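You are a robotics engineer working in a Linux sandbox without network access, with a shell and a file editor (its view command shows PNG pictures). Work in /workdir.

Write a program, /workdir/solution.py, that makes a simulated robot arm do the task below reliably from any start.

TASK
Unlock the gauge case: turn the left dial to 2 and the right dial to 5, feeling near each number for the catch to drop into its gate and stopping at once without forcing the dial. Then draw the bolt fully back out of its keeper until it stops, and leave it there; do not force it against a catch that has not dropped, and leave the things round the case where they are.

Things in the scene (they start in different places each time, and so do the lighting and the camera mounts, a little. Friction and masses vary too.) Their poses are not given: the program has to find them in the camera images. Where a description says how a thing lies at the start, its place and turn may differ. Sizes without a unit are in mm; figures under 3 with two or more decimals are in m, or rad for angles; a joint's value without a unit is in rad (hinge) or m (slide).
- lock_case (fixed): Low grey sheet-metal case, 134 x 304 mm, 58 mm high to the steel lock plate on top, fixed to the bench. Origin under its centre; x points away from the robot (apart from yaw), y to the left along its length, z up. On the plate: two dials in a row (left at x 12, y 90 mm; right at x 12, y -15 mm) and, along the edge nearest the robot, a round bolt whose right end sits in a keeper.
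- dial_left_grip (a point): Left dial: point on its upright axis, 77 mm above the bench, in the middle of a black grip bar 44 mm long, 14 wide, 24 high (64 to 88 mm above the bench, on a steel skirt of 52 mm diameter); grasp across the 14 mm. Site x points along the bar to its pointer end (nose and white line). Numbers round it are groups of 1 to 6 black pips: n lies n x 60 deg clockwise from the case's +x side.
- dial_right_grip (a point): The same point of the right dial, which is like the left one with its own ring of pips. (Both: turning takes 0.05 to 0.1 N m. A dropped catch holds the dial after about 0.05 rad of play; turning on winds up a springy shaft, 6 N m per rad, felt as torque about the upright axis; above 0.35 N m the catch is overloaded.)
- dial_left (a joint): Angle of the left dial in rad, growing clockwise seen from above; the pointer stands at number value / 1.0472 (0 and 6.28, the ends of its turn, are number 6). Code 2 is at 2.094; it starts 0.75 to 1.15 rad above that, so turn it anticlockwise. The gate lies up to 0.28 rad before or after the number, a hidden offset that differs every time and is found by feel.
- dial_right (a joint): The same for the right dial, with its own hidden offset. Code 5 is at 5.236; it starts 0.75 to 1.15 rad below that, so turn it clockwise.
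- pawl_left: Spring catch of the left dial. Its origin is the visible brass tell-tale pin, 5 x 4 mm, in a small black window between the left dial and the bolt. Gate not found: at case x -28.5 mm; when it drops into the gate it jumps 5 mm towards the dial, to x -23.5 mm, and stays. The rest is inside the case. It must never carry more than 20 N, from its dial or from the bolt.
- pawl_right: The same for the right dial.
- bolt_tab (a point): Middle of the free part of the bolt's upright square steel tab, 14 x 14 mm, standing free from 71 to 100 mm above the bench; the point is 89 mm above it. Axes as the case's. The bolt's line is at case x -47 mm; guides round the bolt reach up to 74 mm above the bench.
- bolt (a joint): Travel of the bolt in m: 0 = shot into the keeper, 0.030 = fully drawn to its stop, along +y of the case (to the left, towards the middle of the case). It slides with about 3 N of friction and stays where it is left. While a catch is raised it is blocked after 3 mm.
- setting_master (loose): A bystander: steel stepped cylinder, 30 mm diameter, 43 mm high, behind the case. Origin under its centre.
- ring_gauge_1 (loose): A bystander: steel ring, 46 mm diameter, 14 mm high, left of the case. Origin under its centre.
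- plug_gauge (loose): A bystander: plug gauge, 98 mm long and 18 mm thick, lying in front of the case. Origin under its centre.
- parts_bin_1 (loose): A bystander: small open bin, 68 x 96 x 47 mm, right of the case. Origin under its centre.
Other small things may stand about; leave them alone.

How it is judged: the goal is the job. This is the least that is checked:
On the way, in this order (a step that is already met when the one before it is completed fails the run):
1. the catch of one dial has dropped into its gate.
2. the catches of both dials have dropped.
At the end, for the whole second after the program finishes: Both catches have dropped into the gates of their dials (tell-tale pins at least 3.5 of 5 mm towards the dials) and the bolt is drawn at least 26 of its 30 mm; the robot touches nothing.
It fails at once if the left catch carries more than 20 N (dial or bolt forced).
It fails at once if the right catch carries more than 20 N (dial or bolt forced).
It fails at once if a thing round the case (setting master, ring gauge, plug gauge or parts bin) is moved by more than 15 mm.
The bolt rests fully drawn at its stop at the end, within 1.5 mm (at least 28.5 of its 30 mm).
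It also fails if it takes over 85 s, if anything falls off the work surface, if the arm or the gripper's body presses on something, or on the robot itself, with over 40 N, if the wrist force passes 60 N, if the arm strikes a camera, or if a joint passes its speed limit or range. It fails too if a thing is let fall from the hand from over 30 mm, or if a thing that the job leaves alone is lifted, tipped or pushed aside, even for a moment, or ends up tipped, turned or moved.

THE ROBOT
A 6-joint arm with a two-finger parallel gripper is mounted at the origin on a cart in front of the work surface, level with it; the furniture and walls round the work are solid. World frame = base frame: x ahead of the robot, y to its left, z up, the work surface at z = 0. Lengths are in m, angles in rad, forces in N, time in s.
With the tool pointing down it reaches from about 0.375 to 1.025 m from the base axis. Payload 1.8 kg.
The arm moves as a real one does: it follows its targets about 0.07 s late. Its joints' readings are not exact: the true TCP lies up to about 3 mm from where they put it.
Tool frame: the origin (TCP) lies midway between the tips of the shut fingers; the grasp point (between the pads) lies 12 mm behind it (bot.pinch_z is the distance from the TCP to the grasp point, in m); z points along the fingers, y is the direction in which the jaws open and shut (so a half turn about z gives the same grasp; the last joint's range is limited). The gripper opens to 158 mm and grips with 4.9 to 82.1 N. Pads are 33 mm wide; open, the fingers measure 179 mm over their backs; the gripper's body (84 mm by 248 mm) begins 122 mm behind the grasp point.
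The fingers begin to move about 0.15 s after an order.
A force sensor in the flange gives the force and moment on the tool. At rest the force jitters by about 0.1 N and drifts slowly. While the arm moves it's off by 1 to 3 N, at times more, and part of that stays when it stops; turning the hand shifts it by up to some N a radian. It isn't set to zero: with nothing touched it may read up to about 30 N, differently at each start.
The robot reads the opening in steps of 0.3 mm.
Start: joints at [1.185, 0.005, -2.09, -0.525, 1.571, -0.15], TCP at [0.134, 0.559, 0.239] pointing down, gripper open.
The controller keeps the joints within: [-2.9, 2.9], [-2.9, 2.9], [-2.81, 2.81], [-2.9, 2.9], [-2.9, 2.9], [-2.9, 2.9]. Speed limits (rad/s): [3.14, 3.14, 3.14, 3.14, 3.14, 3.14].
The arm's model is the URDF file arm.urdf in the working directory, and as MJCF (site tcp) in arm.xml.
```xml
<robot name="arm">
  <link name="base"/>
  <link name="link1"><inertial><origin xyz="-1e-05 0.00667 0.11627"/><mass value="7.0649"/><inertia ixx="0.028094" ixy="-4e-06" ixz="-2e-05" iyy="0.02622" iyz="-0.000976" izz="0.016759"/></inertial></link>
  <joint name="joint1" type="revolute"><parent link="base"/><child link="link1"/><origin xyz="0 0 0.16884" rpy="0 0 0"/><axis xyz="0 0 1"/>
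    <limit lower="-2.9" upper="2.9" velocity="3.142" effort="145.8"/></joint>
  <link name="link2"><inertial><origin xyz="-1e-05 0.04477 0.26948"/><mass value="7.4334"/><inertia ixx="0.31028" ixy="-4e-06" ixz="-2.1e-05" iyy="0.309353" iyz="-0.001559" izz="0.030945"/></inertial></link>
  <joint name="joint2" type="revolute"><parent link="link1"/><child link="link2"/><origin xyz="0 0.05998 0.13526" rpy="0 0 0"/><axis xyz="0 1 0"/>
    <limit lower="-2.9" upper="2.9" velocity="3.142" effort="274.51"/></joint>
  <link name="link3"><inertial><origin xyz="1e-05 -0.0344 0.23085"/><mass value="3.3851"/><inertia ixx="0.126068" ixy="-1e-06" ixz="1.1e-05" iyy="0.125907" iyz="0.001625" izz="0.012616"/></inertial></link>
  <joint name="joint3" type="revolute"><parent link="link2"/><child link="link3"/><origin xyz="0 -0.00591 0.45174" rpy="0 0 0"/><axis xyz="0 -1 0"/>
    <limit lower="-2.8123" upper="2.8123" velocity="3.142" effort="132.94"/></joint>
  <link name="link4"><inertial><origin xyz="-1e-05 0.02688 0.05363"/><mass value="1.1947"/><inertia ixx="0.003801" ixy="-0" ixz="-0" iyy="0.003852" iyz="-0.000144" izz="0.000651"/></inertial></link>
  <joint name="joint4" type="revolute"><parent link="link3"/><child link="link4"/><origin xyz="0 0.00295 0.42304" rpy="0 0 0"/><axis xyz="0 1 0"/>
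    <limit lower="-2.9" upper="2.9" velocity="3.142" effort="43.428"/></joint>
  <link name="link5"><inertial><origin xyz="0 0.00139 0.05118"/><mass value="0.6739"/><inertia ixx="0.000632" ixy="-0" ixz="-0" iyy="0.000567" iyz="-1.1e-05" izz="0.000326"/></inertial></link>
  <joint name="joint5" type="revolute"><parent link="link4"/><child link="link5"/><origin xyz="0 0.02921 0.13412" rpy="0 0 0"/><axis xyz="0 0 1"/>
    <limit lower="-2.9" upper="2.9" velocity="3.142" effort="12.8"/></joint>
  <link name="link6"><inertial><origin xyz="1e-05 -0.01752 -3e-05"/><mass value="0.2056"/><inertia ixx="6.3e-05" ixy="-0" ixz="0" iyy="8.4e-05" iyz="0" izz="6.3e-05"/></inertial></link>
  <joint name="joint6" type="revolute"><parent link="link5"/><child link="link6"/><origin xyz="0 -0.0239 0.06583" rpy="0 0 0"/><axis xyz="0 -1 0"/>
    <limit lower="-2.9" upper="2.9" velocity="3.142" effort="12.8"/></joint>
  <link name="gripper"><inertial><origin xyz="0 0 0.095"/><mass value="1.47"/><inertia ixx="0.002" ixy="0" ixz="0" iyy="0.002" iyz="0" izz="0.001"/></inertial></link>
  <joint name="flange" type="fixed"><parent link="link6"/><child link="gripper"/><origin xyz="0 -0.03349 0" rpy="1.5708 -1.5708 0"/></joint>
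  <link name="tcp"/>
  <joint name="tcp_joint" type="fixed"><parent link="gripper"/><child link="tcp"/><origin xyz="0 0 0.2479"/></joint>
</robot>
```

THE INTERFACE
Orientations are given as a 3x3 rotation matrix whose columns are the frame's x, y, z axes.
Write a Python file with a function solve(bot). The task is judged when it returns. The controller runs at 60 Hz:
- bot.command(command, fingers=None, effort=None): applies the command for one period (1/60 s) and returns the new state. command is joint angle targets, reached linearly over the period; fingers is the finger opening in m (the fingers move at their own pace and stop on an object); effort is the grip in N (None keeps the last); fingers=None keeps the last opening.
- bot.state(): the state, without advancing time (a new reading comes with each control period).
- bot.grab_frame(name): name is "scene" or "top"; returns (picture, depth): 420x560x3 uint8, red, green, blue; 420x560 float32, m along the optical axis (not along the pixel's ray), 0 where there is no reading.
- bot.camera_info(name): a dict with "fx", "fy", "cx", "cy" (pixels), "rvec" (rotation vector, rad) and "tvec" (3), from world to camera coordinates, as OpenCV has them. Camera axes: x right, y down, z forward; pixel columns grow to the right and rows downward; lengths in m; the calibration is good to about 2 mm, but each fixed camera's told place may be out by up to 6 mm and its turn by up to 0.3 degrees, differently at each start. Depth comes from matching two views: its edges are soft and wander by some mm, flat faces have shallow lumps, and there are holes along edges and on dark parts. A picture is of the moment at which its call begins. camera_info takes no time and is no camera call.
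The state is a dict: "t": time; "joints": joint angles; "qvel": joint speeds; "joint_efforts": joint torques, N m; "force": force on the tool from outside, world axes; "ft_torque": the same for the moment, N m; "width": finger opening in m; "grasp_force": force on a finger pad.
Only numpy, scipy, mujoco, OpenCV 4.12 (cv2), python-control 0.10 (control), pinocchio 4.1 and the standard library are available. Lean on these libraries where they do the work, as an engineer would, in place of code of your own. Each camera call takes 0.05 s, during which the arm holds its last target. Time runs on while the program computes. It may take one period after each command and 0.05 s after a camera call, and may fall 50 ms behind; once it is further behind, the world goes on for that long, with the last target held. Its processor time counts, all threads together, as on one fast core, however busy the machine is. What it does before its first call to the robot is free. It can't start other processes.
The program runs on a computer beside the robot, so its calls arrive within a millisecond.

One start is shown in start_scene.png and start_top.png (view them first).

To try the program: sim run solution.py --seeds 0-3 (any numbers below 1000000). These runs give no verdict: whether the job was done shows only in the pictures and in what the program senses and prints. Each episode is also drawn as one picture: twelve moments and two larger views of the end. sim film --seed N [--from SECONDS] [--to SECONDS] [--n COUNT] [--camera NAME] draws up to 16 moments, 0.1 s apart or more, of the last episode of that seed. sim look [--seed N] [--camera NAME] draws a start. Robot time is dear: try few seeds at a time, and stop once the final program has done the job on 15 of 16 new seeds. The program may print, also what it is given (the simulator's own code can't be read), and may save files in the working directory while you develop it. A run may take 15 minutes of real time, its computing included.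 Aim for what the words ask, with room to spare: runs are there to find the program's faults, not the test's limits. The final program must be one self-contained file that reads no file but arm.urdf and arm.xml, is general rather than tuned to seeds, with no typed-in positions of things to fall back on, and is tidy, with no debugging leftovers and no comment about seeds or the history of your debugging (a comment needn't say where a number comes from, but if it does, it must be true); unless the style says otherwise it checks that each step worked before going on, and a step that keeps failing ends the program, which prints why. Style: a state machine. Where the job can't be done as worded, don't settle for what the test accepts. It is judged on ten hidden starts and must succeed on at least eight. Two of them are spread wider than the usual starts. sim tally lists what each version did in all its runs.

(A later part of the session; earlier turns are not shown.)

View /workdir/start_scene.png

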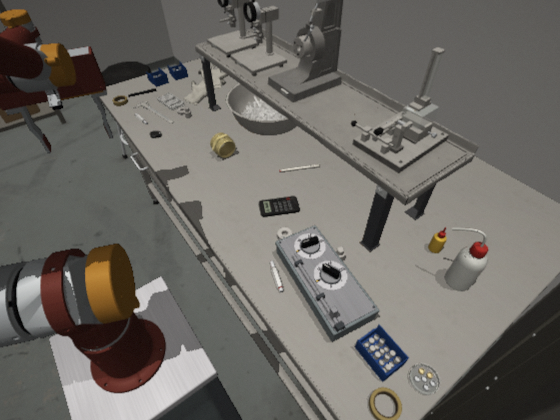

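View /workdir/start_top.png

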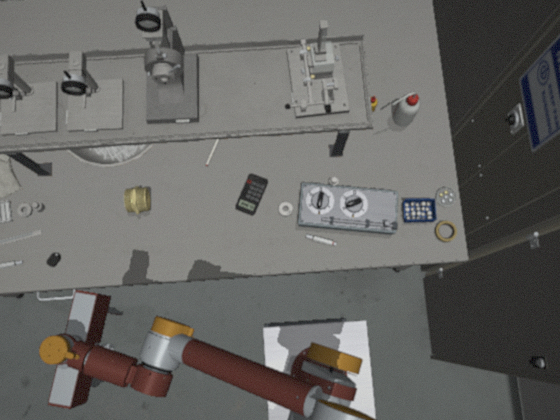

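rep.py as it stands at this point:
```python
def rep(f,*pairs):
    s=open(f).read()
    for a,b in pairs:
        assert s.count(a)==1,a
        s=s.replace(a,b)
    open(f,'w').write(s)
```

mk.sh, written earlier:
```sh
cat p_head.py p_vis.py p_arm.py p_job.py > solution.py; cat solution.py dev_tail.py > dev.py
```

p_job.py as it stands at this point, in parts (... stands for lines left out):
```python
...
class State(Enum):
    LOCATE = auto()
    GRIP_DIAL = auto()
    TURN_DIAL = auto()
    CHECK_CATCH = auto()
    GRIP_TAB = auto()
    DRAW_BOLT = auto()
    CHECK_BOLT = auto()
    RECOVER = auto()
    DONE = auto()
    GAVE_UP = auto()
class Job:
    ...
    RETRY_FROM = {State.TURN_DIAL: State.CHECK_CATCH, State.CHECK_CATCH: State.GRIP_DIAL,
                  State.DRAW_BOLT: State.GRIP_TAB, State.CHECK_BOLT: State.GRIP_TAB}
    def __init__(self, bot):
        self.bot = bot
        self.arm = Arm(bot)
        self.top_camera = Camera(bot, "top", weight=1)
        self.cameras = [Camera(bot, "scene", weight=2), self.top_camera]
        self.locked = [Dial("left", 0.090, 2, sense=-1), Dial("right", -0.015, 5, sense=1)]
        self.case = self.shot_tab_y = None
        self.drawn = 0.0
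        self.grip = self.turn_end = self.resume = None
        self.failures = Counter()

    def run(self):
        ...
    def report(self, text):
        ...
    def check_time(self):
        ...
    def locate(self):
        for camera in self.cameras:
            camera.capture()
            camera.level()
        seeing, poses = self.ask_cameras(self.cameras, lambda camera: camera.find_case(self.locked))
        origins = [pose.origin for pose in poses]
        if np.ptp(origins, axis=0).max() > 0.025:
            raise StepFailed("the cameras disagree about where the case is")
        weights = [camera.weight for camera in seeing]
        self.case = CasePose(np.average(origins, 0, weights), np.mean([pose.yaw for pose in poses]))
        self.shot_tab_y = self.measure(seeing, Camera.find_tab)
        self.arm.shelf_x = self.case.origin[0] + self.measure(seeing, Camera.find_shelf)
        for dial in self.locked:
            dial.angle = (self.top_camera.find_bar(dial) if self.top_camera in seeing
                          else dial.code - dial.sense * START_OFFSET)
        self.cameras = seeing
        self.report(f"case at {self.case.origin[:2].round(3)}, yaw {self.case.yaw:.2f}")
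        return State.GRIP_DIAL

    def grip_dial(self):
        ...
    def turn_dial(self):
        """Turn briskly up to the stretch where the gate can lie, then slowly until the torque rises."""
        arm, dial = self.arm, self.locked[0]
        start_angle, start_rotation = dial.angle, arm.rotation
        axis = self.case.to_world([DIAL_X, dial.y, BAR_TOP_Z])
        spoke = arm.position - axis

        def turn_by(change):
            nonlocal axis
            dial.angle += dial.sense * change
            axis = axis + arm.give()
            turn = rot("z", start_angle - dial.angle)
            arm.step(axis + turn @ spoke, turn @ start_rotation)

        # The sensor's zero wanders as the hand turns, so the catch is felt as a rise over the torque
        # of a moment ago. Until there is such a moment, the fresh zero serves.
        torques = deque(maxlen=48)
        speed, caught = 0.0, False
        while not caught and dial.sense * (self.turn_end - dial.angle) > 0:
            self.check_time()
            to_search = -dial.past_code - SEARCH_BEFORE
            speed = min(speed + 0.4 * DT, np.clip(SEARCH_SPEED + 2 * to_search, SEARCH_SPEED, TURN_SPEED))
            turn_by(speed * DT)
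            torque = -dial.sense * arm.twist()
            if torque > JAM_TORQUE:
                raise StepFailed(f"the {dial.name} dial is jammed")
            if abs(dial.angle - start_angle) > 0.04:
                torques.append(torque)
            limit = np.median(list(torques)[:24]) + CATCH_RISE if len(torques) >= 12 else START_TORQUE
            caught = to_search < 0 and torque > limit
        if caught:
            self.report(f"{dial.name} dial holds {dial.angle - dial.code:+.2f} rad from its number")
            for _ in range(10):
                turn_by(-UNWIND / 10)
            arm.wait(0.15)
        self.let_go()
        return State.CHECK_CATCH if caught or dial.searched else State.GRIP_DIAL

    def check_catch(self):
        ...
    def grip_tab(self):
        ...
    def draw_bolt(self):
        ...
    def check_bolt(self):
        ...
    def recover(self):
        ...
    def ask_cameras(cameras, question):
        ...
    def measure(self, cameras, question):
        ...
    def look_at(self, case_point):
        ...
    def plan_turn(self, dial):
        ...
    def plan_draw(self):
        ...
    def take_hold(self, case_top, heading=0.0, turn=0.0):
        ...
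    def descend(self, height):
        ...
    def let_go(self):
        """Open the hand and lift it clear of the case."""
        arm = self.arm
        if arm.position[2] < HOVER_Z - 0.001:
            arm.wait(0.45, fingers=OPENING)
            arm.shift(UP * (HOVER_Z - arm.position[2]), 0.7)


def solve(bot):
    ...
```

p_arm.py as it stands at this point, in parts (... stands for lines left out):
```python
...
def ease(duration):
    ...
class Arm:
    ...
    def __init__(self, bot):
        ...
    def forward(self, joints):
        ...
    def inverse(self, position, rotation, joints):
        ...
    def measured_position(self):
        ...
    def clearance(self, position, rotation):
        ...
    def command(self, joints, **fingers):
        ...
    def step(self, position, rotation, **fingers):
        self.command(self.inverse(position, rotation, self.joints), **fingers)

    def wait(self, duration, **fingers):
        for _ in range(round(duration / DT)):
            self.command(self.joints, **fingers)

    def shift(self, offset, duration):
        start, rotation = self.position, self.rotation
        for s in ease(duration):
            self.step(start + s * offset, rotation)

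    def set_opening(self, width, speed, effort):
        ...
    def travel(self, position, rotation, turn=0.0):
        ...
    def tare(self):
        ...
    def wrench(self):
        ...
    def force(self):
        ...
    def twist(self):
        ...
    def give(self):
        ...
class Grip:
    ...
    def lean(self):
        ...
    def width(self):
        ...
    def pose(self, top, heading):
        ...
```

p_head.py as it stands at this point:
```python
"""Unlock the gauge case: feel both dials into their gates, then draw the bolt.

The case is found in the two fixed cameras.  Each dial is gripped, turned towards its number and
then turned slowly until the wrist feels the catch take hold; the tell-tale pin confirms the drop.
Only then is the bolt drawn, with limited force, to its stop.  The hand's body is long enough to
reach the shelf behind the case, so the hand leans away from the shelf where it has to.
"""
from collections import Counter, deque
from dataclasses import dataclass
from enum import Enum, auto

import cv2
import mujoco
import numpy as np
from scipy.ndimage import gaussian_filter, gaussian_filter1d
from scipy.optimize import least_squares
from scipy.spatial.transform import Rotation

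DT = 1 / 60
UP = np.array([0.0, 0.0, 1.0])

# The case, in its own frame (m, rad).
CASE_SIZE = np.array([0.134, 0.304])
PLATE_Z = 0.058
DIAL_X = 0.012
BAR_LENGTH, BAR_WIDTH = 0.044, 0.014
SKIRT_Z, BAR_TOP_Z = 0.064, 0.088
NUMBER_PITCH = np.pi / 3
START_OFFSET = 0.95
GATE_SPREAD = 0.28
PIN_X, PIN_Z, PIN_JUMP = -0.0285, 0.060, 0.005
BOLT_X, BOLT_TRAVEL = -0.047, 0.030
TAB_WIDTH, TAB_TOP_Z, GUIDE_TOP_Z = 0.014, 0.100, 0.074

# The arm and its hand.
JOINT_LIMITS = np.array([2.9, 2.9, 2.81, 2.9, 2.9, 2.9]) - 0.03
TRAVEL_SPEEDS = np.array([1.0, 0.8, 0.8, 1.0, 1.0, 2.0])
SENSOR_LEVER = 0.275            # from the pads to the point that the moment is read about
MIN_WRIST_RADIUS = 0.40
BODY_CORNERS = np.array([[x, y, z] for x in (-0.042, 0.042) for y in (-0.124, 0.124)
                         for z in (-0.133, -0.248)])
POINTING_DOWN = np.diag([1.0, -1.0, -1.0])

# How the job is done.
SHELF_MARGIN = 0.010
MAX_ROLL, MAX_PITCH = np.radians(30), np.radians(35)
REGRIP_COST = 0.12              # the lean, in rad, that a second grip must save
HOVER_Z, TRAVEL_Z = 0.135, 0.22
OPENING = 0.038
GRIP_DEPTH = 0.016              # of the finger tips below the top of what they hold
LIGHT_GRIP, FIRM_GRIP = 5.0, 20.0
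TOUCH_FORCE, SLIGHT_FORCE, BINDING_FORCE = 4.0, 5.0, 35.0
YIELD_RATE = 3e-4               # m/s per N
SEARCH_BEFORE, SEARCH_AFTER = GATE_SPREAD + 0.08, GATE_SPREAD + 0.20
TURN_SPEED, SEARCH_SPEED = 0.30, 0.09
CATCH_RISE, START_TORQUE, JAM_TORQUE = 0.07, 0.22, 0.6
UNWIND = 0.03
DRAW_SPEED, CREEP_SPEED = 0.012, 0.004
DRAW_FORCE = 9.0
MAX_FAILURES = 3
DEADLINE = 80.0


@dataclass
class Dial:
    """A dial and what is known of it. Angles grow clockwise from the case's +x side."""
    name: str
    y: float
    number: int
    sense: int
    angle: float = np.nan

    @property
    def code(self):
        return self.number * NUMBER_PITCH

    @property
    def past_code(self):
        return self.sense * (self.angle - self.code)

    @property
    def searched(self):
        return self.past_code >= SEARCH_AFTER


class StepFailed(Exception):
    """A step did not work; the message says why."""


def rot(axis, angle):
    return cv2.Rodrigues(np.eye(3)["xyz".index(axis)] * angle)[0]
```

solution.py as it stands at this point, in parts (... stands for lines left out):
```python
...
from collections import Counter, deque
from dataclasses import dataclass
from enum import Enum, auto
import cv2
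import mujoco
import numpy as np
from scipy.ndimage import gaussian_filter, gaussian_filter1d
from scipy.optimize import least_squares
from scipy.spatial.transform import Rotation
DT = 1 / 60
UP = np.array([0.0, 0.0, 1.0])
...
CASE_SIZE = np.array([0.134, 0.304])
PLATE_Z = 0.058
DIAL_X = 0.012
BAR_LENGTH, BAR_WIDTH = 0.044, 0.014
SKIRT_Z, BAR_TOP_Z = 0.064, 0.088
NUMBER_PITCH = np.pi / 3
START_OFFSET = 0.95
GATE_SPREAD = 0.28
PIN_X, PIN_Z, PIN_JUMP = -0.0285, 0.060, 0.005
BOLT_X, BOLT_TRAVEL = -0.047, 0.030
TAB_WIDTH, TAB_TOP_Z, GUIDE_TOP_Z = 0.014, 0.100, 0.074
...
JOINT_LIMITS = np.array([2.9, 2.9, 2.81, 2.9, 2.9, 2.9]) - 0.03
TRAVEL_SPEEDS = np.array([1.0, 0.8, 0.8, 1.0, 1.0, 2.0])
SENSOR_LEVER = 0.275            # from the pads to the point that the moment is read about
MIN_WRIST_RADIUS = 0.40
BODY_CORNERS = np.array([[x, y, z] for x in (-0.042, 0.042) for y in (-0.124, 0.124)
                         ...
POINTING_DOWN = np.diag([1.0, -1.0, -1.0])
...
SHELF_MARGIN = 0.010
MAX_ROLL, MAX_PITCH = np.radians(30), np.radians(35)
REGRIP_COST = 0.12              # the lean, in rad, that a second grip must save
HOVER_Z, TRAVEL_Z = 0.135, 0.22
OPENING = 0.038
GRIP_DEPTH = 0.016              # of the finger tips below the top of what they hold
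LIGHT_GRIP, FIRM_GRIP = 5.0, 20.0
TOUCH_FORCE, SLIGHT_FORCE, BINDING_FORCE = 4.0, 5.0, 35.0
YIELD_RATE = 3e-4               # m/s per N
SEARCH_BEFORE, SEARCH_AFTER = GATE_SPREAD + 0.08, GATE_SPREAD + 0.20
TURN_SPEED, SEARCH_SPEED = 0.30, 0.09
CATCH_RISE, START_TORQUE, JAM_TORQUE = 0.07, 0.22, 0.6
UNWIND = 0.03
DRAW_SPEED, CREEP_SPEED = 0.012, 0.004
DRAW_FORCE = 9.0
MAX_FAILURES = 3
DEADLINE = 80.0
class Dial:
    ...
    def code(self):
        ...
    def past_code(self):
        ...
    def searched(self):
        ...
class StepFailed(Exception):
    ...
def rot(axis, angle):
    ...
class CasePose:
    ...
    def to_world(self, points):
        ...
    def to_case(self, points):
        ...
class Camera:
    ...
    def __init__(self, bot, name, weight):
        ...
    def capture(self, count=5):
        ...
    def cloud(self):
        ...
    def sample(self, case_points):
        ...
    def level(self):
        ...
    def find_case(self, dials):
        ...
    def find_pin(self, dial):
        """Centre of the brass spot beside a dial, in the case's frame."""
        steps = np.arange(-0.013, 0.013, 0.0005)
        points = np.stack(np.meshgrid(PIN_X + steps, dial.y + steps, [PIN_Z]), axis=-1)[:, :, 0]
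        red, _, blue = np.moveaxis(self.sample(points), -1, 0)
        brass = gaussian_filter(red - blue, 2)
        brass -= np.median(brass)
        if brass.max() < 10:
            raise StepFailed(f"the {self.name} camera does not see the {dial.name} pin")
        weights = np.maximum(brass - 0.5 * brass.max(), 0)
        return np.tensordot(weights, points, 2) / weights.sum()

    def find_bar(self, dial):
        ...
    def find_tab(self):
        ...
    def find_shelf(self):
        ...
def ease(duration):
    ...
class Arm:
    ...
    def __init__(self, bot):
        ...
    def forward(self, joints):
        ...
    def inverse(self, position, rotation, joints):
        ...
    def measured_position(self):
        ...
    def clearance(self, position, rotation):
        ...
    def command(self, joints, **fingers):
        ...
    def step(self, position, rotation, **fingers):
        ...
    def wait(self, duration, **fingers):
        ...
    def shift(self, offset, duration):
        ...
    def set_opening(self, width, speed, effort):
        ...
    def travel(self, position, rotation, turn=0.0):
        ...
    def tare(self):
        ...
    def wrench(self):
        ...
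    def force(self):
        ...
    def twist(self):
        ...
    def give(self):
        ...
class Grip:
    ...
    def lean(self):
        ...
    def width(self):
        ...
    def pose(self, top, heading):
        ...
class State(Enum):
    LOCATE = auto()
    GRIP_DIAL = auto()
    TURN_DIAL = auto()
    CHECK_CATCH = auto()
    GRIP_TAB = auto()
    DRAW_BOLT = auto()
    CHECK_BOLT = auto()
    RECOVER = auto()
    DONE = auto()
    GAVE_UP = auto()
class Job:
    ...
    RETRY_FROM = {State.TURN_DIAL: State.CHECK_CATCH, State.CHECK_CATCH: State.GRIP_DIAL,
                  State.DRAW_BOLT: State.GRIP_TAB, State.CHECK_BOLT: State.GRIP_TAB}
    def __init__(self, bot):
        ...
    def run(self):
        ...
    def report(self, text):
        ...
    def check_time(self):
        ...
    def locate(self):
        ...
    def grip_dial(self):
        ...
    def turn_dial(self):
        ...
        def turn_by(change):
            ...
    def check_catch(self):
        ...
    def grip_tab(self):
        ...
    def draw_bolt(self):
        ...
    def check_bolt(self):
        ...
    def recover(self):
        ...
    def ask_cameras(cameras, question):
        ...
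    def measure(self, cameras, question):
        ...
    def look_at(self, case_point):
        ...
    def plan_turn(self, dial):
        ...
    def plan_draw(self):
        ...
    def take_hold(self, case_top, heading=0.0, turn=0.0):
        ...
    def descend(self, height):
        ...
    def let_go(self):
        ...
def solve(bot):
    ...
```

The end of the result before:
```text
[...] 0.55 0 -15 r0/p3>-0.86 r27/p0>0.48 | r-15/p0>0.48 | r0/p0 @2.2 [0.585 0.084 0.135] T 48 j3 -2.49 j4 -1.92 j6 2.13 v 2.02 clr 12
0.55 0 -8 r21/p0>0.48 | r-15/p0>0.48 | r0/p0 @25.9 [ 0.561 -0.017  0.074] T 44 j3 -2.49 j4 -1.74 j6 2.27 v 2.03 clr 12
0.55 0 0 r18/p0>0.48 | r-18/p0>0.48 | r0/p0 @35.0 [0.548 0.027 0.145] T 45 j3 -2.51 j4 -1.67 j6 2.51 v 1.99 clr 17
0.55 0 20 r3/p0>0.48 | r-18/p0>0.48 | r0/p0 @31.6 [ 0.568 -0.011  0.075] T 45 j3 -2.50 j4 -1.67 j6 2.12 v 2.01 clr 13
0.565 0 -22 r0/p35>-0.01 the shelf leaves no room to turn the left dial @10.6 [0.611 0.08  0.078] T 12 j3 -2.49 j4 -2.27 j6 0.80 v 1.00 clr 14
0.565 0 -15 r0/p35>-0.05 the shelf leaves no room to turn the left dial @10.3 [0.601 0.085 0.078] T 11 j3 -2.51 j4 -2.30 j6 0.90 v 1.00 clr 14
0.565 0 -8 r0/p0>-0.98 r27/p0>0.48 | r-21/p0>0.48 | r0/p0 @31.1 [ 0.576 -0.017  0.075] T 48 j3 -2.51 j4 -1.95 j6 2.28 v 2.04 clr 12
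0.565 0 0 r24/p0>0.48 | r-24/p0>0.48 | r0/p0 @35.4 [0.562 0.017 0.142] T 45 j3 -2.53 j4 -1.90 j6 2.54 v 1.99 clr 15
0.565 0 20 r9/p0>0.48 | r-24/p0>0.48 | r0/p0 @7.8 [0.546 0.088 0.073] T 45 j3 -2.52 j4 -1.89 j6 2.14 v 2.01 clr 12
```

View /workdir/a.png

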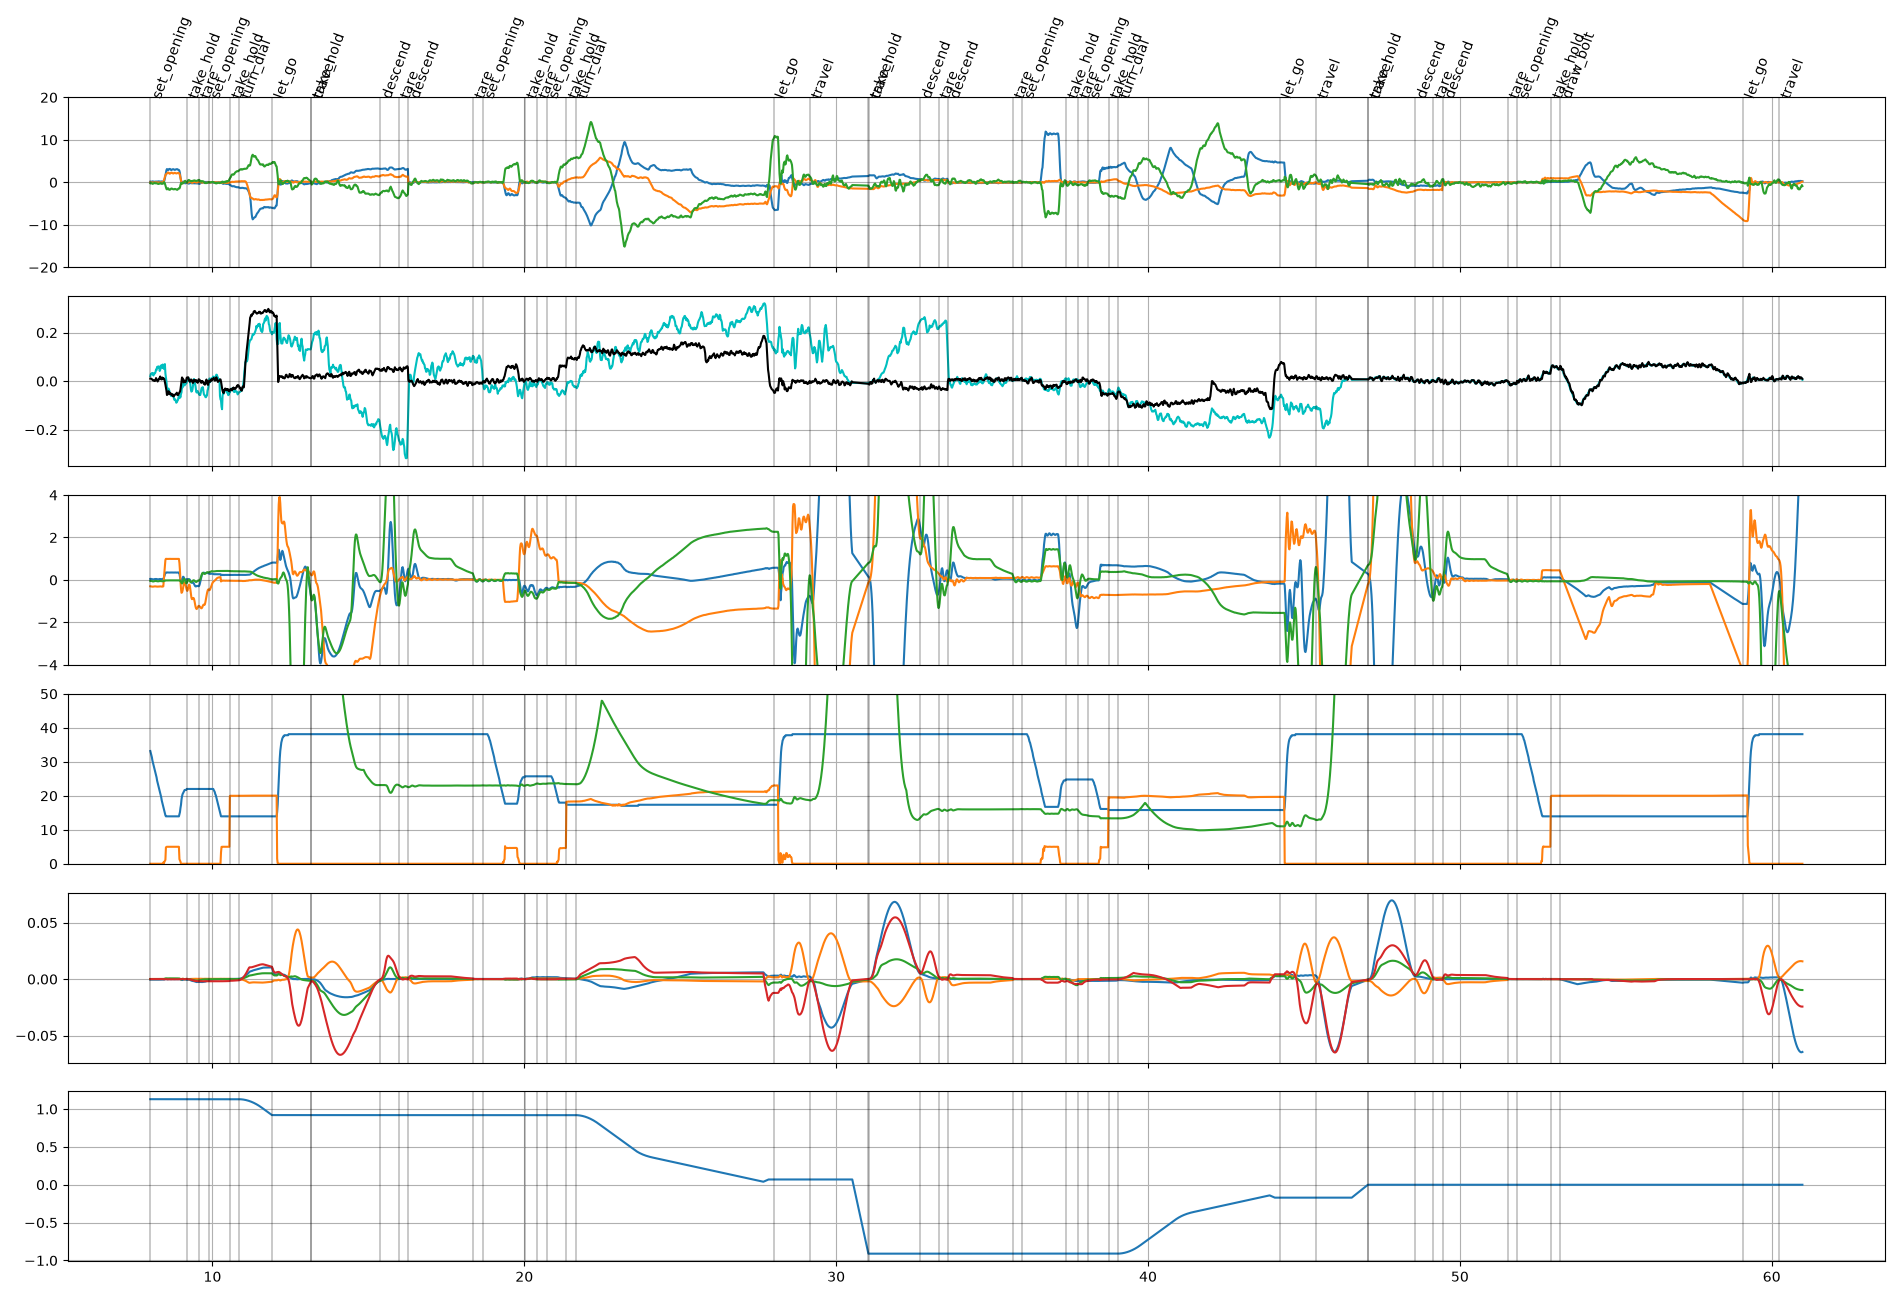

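```bash
cd /workdir; python3 - <<'E'
from rep import rep
rep('p_job.py',('''        """Open the hand and lift it clear of the case."""
        arm = self.arm
        if arm.position[2] < HOVER_Z - 0.001:
            arm.wait(0.45, fingers=OPENING)
''','''        """Open the hand and lift it clear. A rolled hand rises as it opens, to spare the skirt."""
        arm = self.arm
        if arm.position[2] < HOVER_Z - 0.001:
            arm.wait(0.2, fingers=arm.state["width"] + 0.008)
            arm.shift(UP * OPENING / 3 * abs(np.sin(self.grip.roll)), 0.2, fingers=OPENING)
            arm.wait(0.1)
'''),('''self.case.origin[0] + self.measure(seeing, Camera.find_shelf)''','''self.case.origin[0] + min(camera.find_shelf() for camera in seeing)'''),
('''        self.grip = self.turn_end = self.resume = None
''','''        self.grip = Grip()
        self.turn_end = self.resume = None
'''))
rep('p_arm.py',('def shift(self, offset, duration):','def shift(self, offset, duration, **fingers):'),('self.step(start + s * offset, rotation)','self.step(start + s * offset, rotation, **fingers)'))
rep('p_head.py',('DEADLINE = 80.0','DEADLINE = 79.0'))
E
sh mk.sh; rm logs/*; sim run dev.py --seeds 10-15
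```

```text
seed 10: ran (66.03 s, 2.1 s of it while the program computed)
  peaks (forces smoothed over 0.04 s; joint_speed as a share of its limit): {'wrist_N': 19.62, 'joint_speed': 0.63}
  printed:
          cams ['scene', 'top'] [-112.9 -111.1]
      2.0 s  case at [ 0.554 -0.018], yaw -0.21
          grip roll 0 pitch 3 shift [1.3 4.5 0. ] w 14.0/14.0 z 72.5
          grip roll 27 pitch 0 shift [0. 0. 0.] w 17.4/19.7 z 76.5
     24.6 s  left dial holds +0.03 rad from its number
          cams ['scene', 'top'] [4.7 4.3]
     28.3 s  left pin has moved 4.6 mm
          grip roll -18 pitch 0 shift [0. 0. 0.] w 16.7/18.3 z 74.9
     44.5 s  right dial holds +0.30 rad from its number
          cams ['scene', 'top'] [5.  3.8]
     47.8 s  right pin has moved 4.6 mm
          grip roll 0 pitch 0 shift [-0.4 -1.7  0. ] w 14.0/14.0 z 84.0
     61.4 s  bolt meets its stop after 29.3 mm
          cams ['scene', 'top'] [-82.6 -82. ]
     64.5 s  done: both catches have dropped and the tab is seen 29.8 mm back
        logs/553_-16.pkl min clr 11.3 max twist 0.393 max F turn 17.9
seed 11: ran (59.62 s, 2.37 s of it while the program computed)
  peaks (forces smoothed over 0.04 s; joint_speed as a share of its limit): {'wrist_N': 14.02, 'joint_speed': 0.59}
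  printed:
          cams ['scene', 'top'] [-114.7 -115.5]
      2.4 s  case at [0.486 0.034], yaw -0.28
          grip roll 3 pitch 0 shift [-0.   1.8  0. ] w 14.3/14.8 z 72.4
     17.5 s  left dial holds -0.05 rad from its number
          cams ['scene', 'top'] [5.2 4.9]
     20.6 s  left pin has moved 5.1 mm
          grip roll 0 pitch 0 shift [ 3. -0.  0.] w 14.0/14.0 z 72.0
     38.2 s  right dial holds +0.30 rad from its number
          cams ['scene', 'top'] [4.3 4.8]
     41.4 s  right pin has moved 4.5 mm
          grip roll 0 pitch 0 shift [0.3 1.2 0. ] w 14.0/14.0 z 84.0
     55.0 s  bolt meets its stop after 29.9 mm
          cams ['scene', 'top'] [-84.2 -81.8]
     58.1 s  done: both catches have dropped and the tab is seen 31.6 mm back
        logs/485_33.pkl min clr 26.2 max twist 0.175 max F turn 14.3
seed 12: ran (54.83 s, 2.23 s of it while the program computed)
  peaks (forces smoothed over 0.04 s; joint_speed as a share of its limit): {'wrist_N': 13.91, 'joint_speed': 0.63}
  printed:
          cams ['scene', 'top'] [-114.2 -111.5]
      1.9 s  case at [0.511 0.206], yaw -0.19
          grip roll 9 pitch 0 shift [0.5 2.7 0. ] w 15.5/16.3 z 73.3
     15.5 s  left dial holds +0.12 rad from its number
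          cams ['scene', 'top'] [5.3 4.8]
     18.6 s  left pin has moved 5.1 mm
          grip roll 0 pitch 0 shift [1.3 0.5 0. ] w 14.0/14.0 z 72.0
     33.0 s  right dial holds -0.05 rad from its number
          cams ['scene', 'top'] [4.8 4.3]
     36.2 s  right pin has moved 4.7 mm
          grip roll 0 pitch 0 shift [-0.2 -1.2  0. ] w 14.0/14.0 z 84.0
     50.0 s  bolt meets its stop after 29.5 mm
          cams ['scene', 'top'] [-83.4 -83.1]
     53.1 s  done: both catches have dropped and the tab is seen 30.0 mm back
        logs/512_205.pkl min clr 10.0 max twist 0.393 max F turn 14.2
seed 13: ran (59.73 s, 2.54 s of it while the program computed)
  peaks (forces smoothed over 0.04 s; joint_speed as a share of its limit): {'wrist_N': 17.74, 'joint_speed': 0.63}
  printed:
          cams ['scene', 'top'] [-114.8 -113.4]
      2.0 s  case at [ 0.504 -0.006], yaw -0.14
          grip roll 3 pitch 0 shift [0. 0. 0.] w 14.3/14.8 z 72.4
     17.2 s  left dial holds -0.13 rad from its number
          cams ['scene', 'top'] [5.2 4.4]
     20.3 s  left pin has moved 4.9 mm
          grip roll 0 pitch 0 shift [1.3 0.4 0. ] w 14.0/14.0 z 72.0
     39.3 s  right dial holds +0.36 rad from its number
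          cams ['scene', 'top'] [4.1 4.4]
     42.4 s  right pin has moved 4.2 mm
          grip roll 0 pitch 0 shift [0. 0. 0.] w 14.0/14.0 z 84.0
     54.5 s  bolt meets its stop after 29.9 mm
          cams ['scene', 'top'] [-84.6 -81.8]
     58.1 s  done: both catches have dropped and the tab is seen 30.7 mm back
        logs/502_-4.pkl min clr 15.3 max twist 0.421 max F turn 18.2
seed 14: ran (59.4 s, 2.48 s of it while the program computed)
  peaks (forces smoothed over 0.04 s; joint_speed as a share of its limit): {'wrist_N': 16.46, 'joint_speed': 0.64}
  printed:
          cams ['scene', 'top'] [-115.5 -113.6]
      2.5 s  case at [0.464 0.094], yaw 0.21
          grip roll 0 pitch 0 shift [ 0.5 -3.8  0. ] w 14.0/14.0 z 72.0
     21.8 s  left dial holds -0.34 rad from its number
          cams ['scene', 'top'] [4.  4.2]
     25.0 s  left pin has moved 4.1 mm
          grip roll 0 pitch 0 shift [0. 0. 0.] w 14.0/14.0 z 72.0
     39.9 s  right dial holds +0.19 rad from its number
          cams ['scene', 'top'] [4.4 5. ]
     43.0 s  right pin has moved 4.6 mm
          grip roll 0 pitch 0 shift [0. 0. 0.] w 14.0/14.0 z 84.0
     54.7 s  bolt meets its stop after 30.0 mm
          cams ['scene', 'top'] [-83.5 -83. ]
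     57.9 s  done: both catches have dropped and the tab is seen 31.5 mm back
        logs/463_91.pkl min clr 57.5 max twist 0.132 max F turn 17.5
seed 15: ran (57.78 s, 2.42 s of it while the program computed)
  peaks (forces smoothed over 0.04 s; joint_speed as a share of its limit): {'wrist_N': 12.51, 'joint_speed': 0.62}
  printed:
          cams ['scene', 'top'] [-114.8 -113.4]
      2.5 s  case at [0.516 0.174], yaw -0.28
          grip roll 12 pitch 0 shift [0.1 3.9 0. ] w 15.8/17.0 z 73.8
     16.6 s  left dial holds -0.01 rad from its number
          cams ['scene', 'top'] [4.5 4.5]
     19.7 s  left pin has moved 4.5 mm
          grip roll 0 pitch 0 shift [-2.6 -0.7  0. ] w 14.0/14.0 z 72.0
     37.7 s  right dial holds +0.28 rad from its number
          cams ['scene', 'top'] [3.8 4.7]
     40.9 s  right pin has moved 4.1 mm
          grip roll 0 pitch 0 shift [0. 0. 0.] w 14.0/14.0 z 84.0
     53.2 s  bolt meets its stop after 29.9 mm
          cams ['scene', 'top'] [-84.8 -82.1]
     56.3 s  done: both catches have dropped and the tab is seen 30.5 mm back
        logs/514_172.pkl min clr 12.1 max twist 0.122 max F turn 12.5
seed 10 drawn, picture: /workdir/pics/film_22_10.png
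seed 11 drawn, picture: /workdir/pics/film_22_11.png
seed 12 drawn, picture: /workdir/pics/film_22_12.png
seed 13 drawn, picture: /workdir/pics/film_22_13.png
seed 14 drawn, picture: /workdir/pics/film_22_14.png
seed 15 drawn, picture: /workdir/pics/film_22_15.png
6 run
```

```bash
cd /workdir; cat > pt.py <<'E'
import pickle,numpy as np,glob,sys,os
import matplotlib; matplotlib.use('Agg'); import matplotlib.pyplot as plt
fs=sorted(glob.glob('logs/*.pkl'),key=os.path.getmtime)
f,ax=plt.subplots((len(fs)+1)//2,2,figsize=(19,min(15,2.2*len(fs))),squeeze=False)
for a,n in zip(ax.ravel(),fs):
    L=pickle.load(open(n,'rb'));tag=np.array([l['tag'] for l in L]);tw=np.array([l['tw'] for l in L]);t=np.array([l['t'] for l in L]);ang=np.array([l['ang'] for l in L])
    m=np.isin(tag,['turn_dial','let_go']);a.plot(t,np.where(m,tw,np.nan),'r',t,np.where(tag=='turn_dial',tw,np.nan),'k');a.grid();a.set_title(n,fontsize=8);a.set_xlim(7,47)
    for e in np.nonzero((tag[:-1]=='turn_dial')&(tag[1:]!='turn_dial'))[0]:
        s=np.sign(ang[e-40]-ang[e-30]);pk=(s*tw[e-25:e]).max();base=np.median(s*tw[e-70:e-45]);free=np.mean(s*tw[e+14:e+26])
        print(n,'t %.1f rise over friction %.3f  peak over released zero %.3f'%(t[e],pk-base,pk-free))
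plt.tight_layout();plt.savefig('a.png')
E
python3 pt.py
```

View /workdir/a.png

View /workdir/pics/film_22_10.png

```text
logs/512_205.pkl t 15.8 rise over friction 0.085  peak over released zero 0.156
logs/512_205.pkl t 33.3 rise over friction 0.100  peak over released zero 0.149
logs/502_-4.pkl t 17.5 rise over friction 0.093  peak over released zero 0.161
logs/502_-4.pkl t 39.6 rise over friction 0.089  peak over released zero 0.162
logs/553_-16.pkl t 11.9 rise over friction 0.142  peak over released zero 0.165
logs/553_-16.pkl t 25.0 rise over friction 0.074  peak over released zero 0.133
logs/553_-16.pkl t 44.9 rise over friction 0.081  peak over released zero 0.182
logs/485_33.pkl t 17.8 rise over friction 0.079  peak over released zero 0.151
logs/485_33.pkl t 38.5 rise over friction 0.086  peak over released zero 0.131
logs/463_91.pkl t 22.2 rise over friction 0.075  peak over released zero 0.132
logs/463_91.pkl t 40.2 rise over friction 0.077  peak over released zero 0.142
logs/514_172.pkl t 16.9 rise over friction 0.081  peak over released zero 0.160
logs/514_172.pkl t 38.0 rise over friction 0.079  peak over released zero 0.141
```

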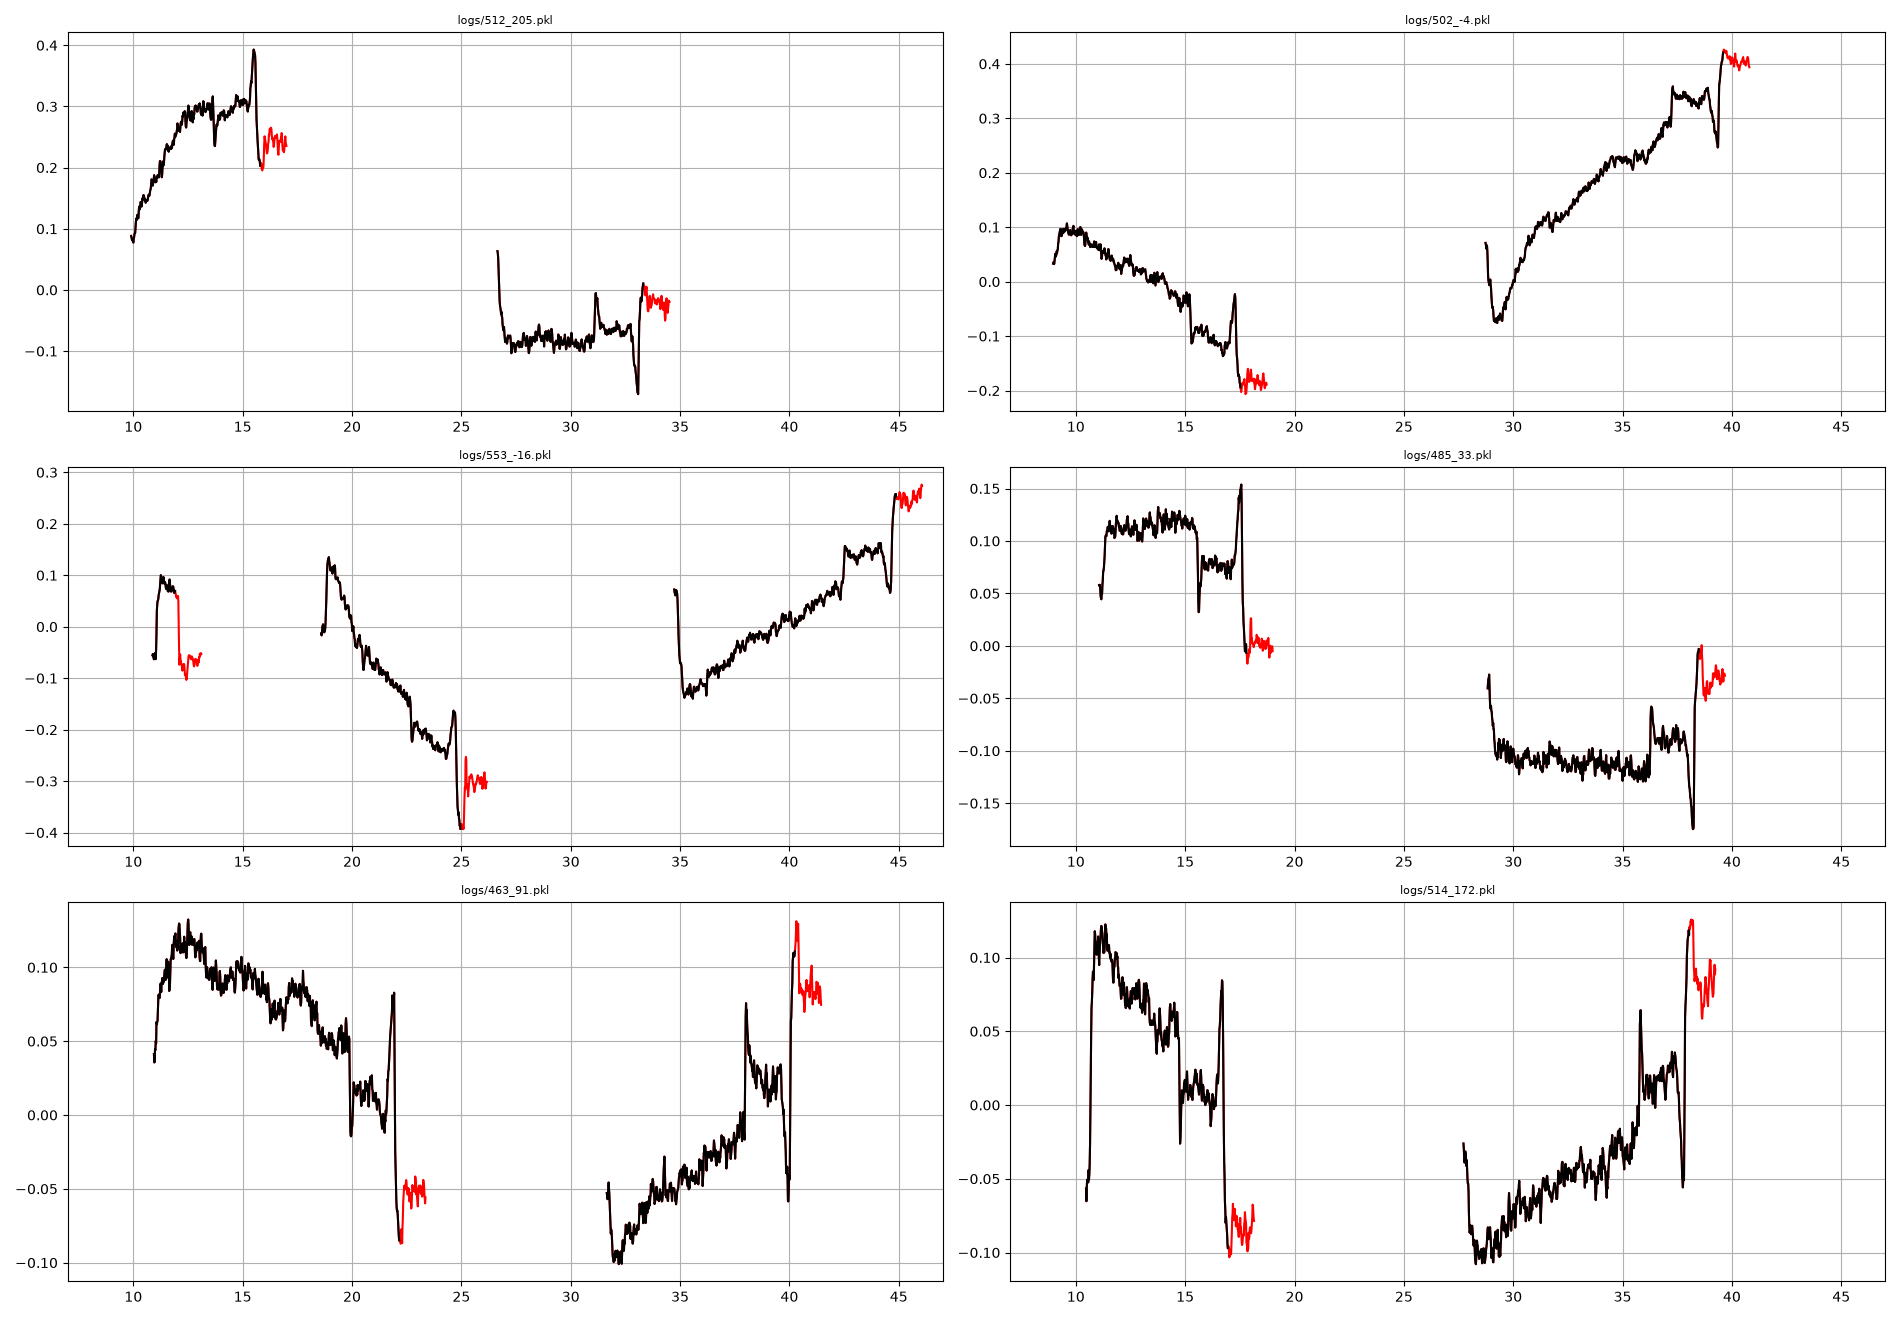

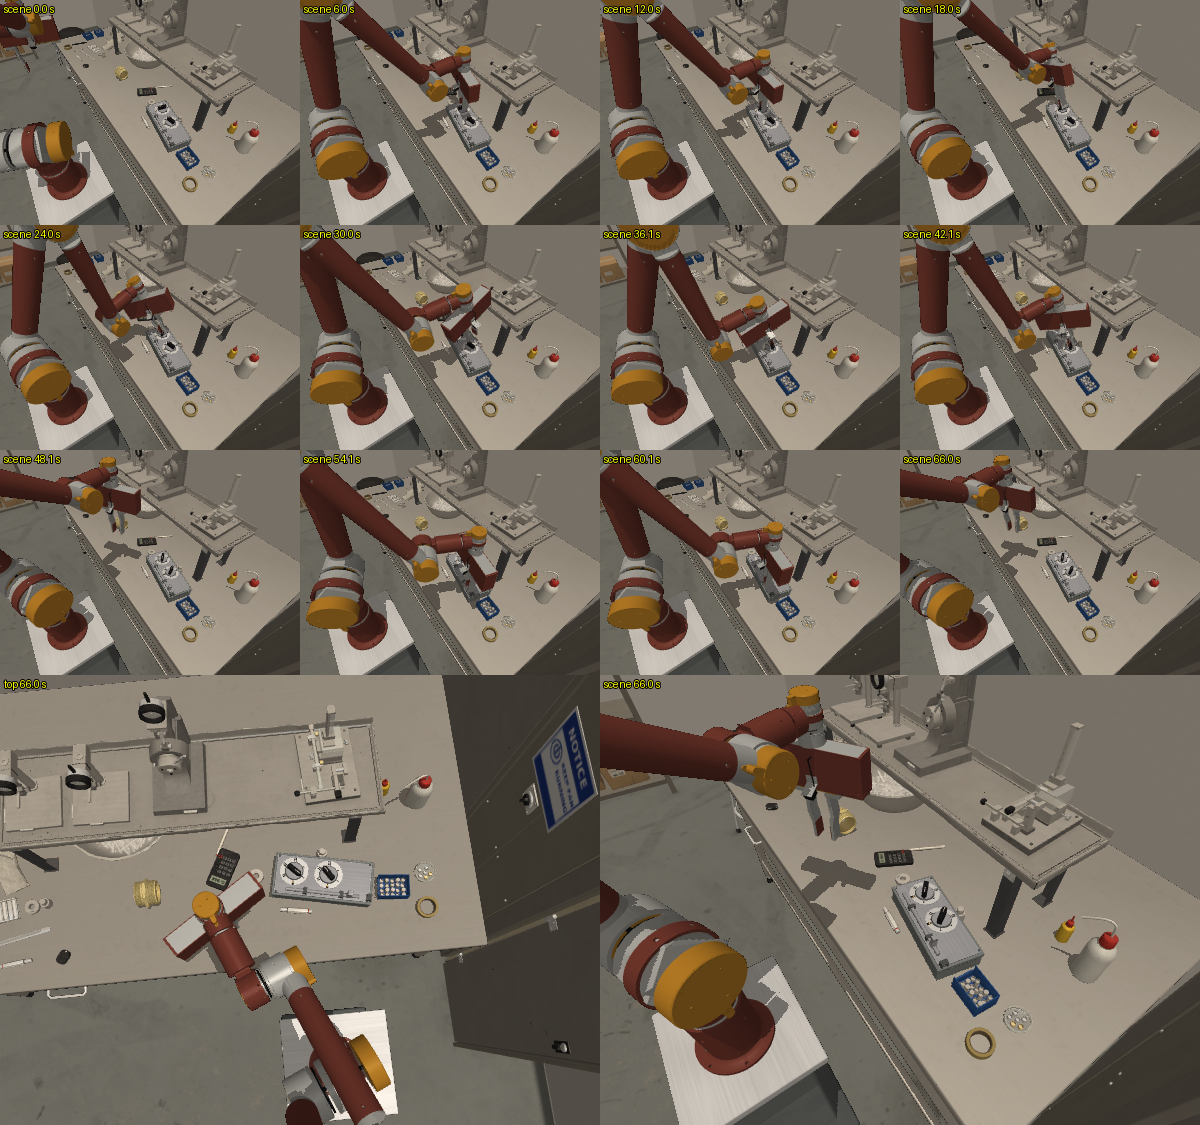

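```bash
cd /workdir; python3 - <<'E'
from rep import rep
a=open('p_job.py').read()
i=a.index("        # The sensor's zero wanders");j=a.index('        if caught:')
a=a[:i]+'''        history = deque(maxlen=60)
        speed, caught = 0.0, False
        while not caught and dial.sense * (self.turn_end - dial.angle) > 0:
            self.check_time()
            to_search = -dial.past_code - SEARCH_BEFORE
            speed = min(speed + 0.4 * DT, TURN_SPEED, SEARCH_SPEED + 2 * max(to_search, 0))
            turn_by(speed * DT)
            turned, torque = abs(dial.angle - start_angle), -dial.sense * arm.twist()
            history.append((turned, torque))
            # The sensor's zero wanders as the hand turns, so the torque is compared with that of
            # a little earlier. Only at the start of the turn is the zero fresh enough to serve.
            earlier = [felt for at, felt in history if max(0.03, turned - 0.07) < at < turned - 0.03]
            base, rise = (np.median(earlier), CATCH_RISE) if earlier else (0.0, START_TORQUE)
            caught = torque - base > (rise if to_search < 0 else 2 * rise)
'''+a[j:]
open('p_job.py','w').write(a)
rep('p_head.py',('CATCH_RISE, START_TORQUE, JAM_TORQUE = 0.07, 0.22, 0.6','CATCH_RISE, START_TORQUE = 0.07, 0.22'))
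E
sh mk.sh; rm logs/*
python3 - <<'E'
d=open('/workdir/dev.py').read()
d=d.replace("        brass -= np.median(brass)\n","        brass -= np.median(brass);print('      brass',self.name,round(float(brass.max())))\n")
open('/workdir/devA.py','w').write(d.replace('    #HOOK','''    loc=job.locate
    def l2():
        s=loc();arm.shelf_x-=0.028;return s
    job.locate=l2'''))
open('/workdir/devB.py','w').write(d.replace('    #HOOK','''    cc=job.check_catch;n=[0]
    def c2():
        n[0]+=1
        if n[0] in(1,3): raise StepFailed('injected')
        return cc()
    job.check_catch=c2'''))
E
sim run devA.py --seeds 4; sim run devB.py --seeds 3; python3 pt.py
```

View /workdir/a.png

```text
seed 4: ran (20.27 s, 1.88 s of it while the program computed)
  peaks (forces smoothed over 0.04 s; joint_speed as a share of its limit): {'wrist_N': 14.02, 'joint_speed': 0.32}
  printed:
          brass scene 50
          brass scene 62
          brass top 35
          brass top 35
          cams ['scene', 'top'] [-114.7 -114.9]
      1.7 s  case at [0.542 0.005], yaw -0.25
          grip roll 0 pitch 35 shift [0.4 1.  0. ] w 14.0/14.0 z 78.0
     18.6 s  GRIP_DIAL failed, trying again: the shelf leaves no room to turn the left dial
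     18.8 s  GRIP_DIAL failed, trying again: the shelf leaves no room to turn the left dial
     18.9 s  GRIP_DIAL failed, giving up: the shelf leaves no room to turn the left dial
        logs/542_5.pkl min clr 8.9 max twist 0.398 max F turn 14.3
seed 4 drawn, picture: /workdir/pics/film_23_4.png
1 run
seed 3: ran (66.57 s, 2.87 s of it while the program computed)
  peaks (forces smoothed over 0.04 s; joint_speed as a share of its limit): {'wrist_N': 18.91, 'joint_speed': 0.63}
  printed:
          brass scene 66
          brass scene 73
          brass top 42
          brass top 27
          cams ['scene', 'top'] [-113.6 -116.7]
      2.4 s  case at [0.544 0.045], yaw 0.05
          grip roll 12 pitch 0 shift [0. 0. 0.] w 15.8/17.0 z 73.8
     14.9 s  left dial holds +0.08 rad from its number
     16.5 s  CHECK_CATCH failed, trying again: injected
          grip roll 12 pitch 0 shift [0. 0. 0.] w 15.8/17.0 z 73.8
     22.8 s  left dial holds +0.05 rad from its number
          brass scene 67
          brass top 38
          cams ['scene', 'top'] [5.6 4.1]
     25.8 s  left pin has moved 5.1 mm
          grip roll -15 pitch 0 shift [0. 0. 0.] w 16.4/17.7 z 74.3
     38.7 s  right dial holds +0.02 rad from its number
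     40.2 s  CHECK_CATCH failed, trying again: injected
          grip roll -15 pitch 0 shift [0. 0. 0.] w 16.1/17.7 z 74.3
     46.5 s  right dial holds +0.05 rad from its number
          brass scene 62
          brass top 27
          cams ['scene', 'top'] [4.3 5.1]
     49.8 s  right pin has moved 4.6 mm
          grip roll 0 pitch 0 shift [0. 0. 0.] w 14.0/14.0 z 84.0
     61.9 s  bolt meets its stop after 30.0 mm
          cams ['scene', 'top'] [-84.3 -85.4]
     65.0 s  done: both catches have dropped and the tab is seen 29.9 mm back
        logs/542_46.pkl min clr 10.7 max twist 0.243 max F turn 13.8
seed 3 drawn, picture: /workdir/pics/film_24_3.png
1 run
logs/542_5.pkl t 17.2 rise over friction 0.003  peak over released zero 0.261
logs/542_46.pkl t 15.3 rise over friction 0.075  peak over released zero 0.160
logs/542_46.pkl t 23.1 rise over friction 0.269  peak over released zero 0.221
logs/542_46.pkl t 39.0 rise over friction 0.077  peak over released zero 0.152
logs/542_46.pkl t 46.8 rise over friction 0.258  peak over released zero 0.240
```

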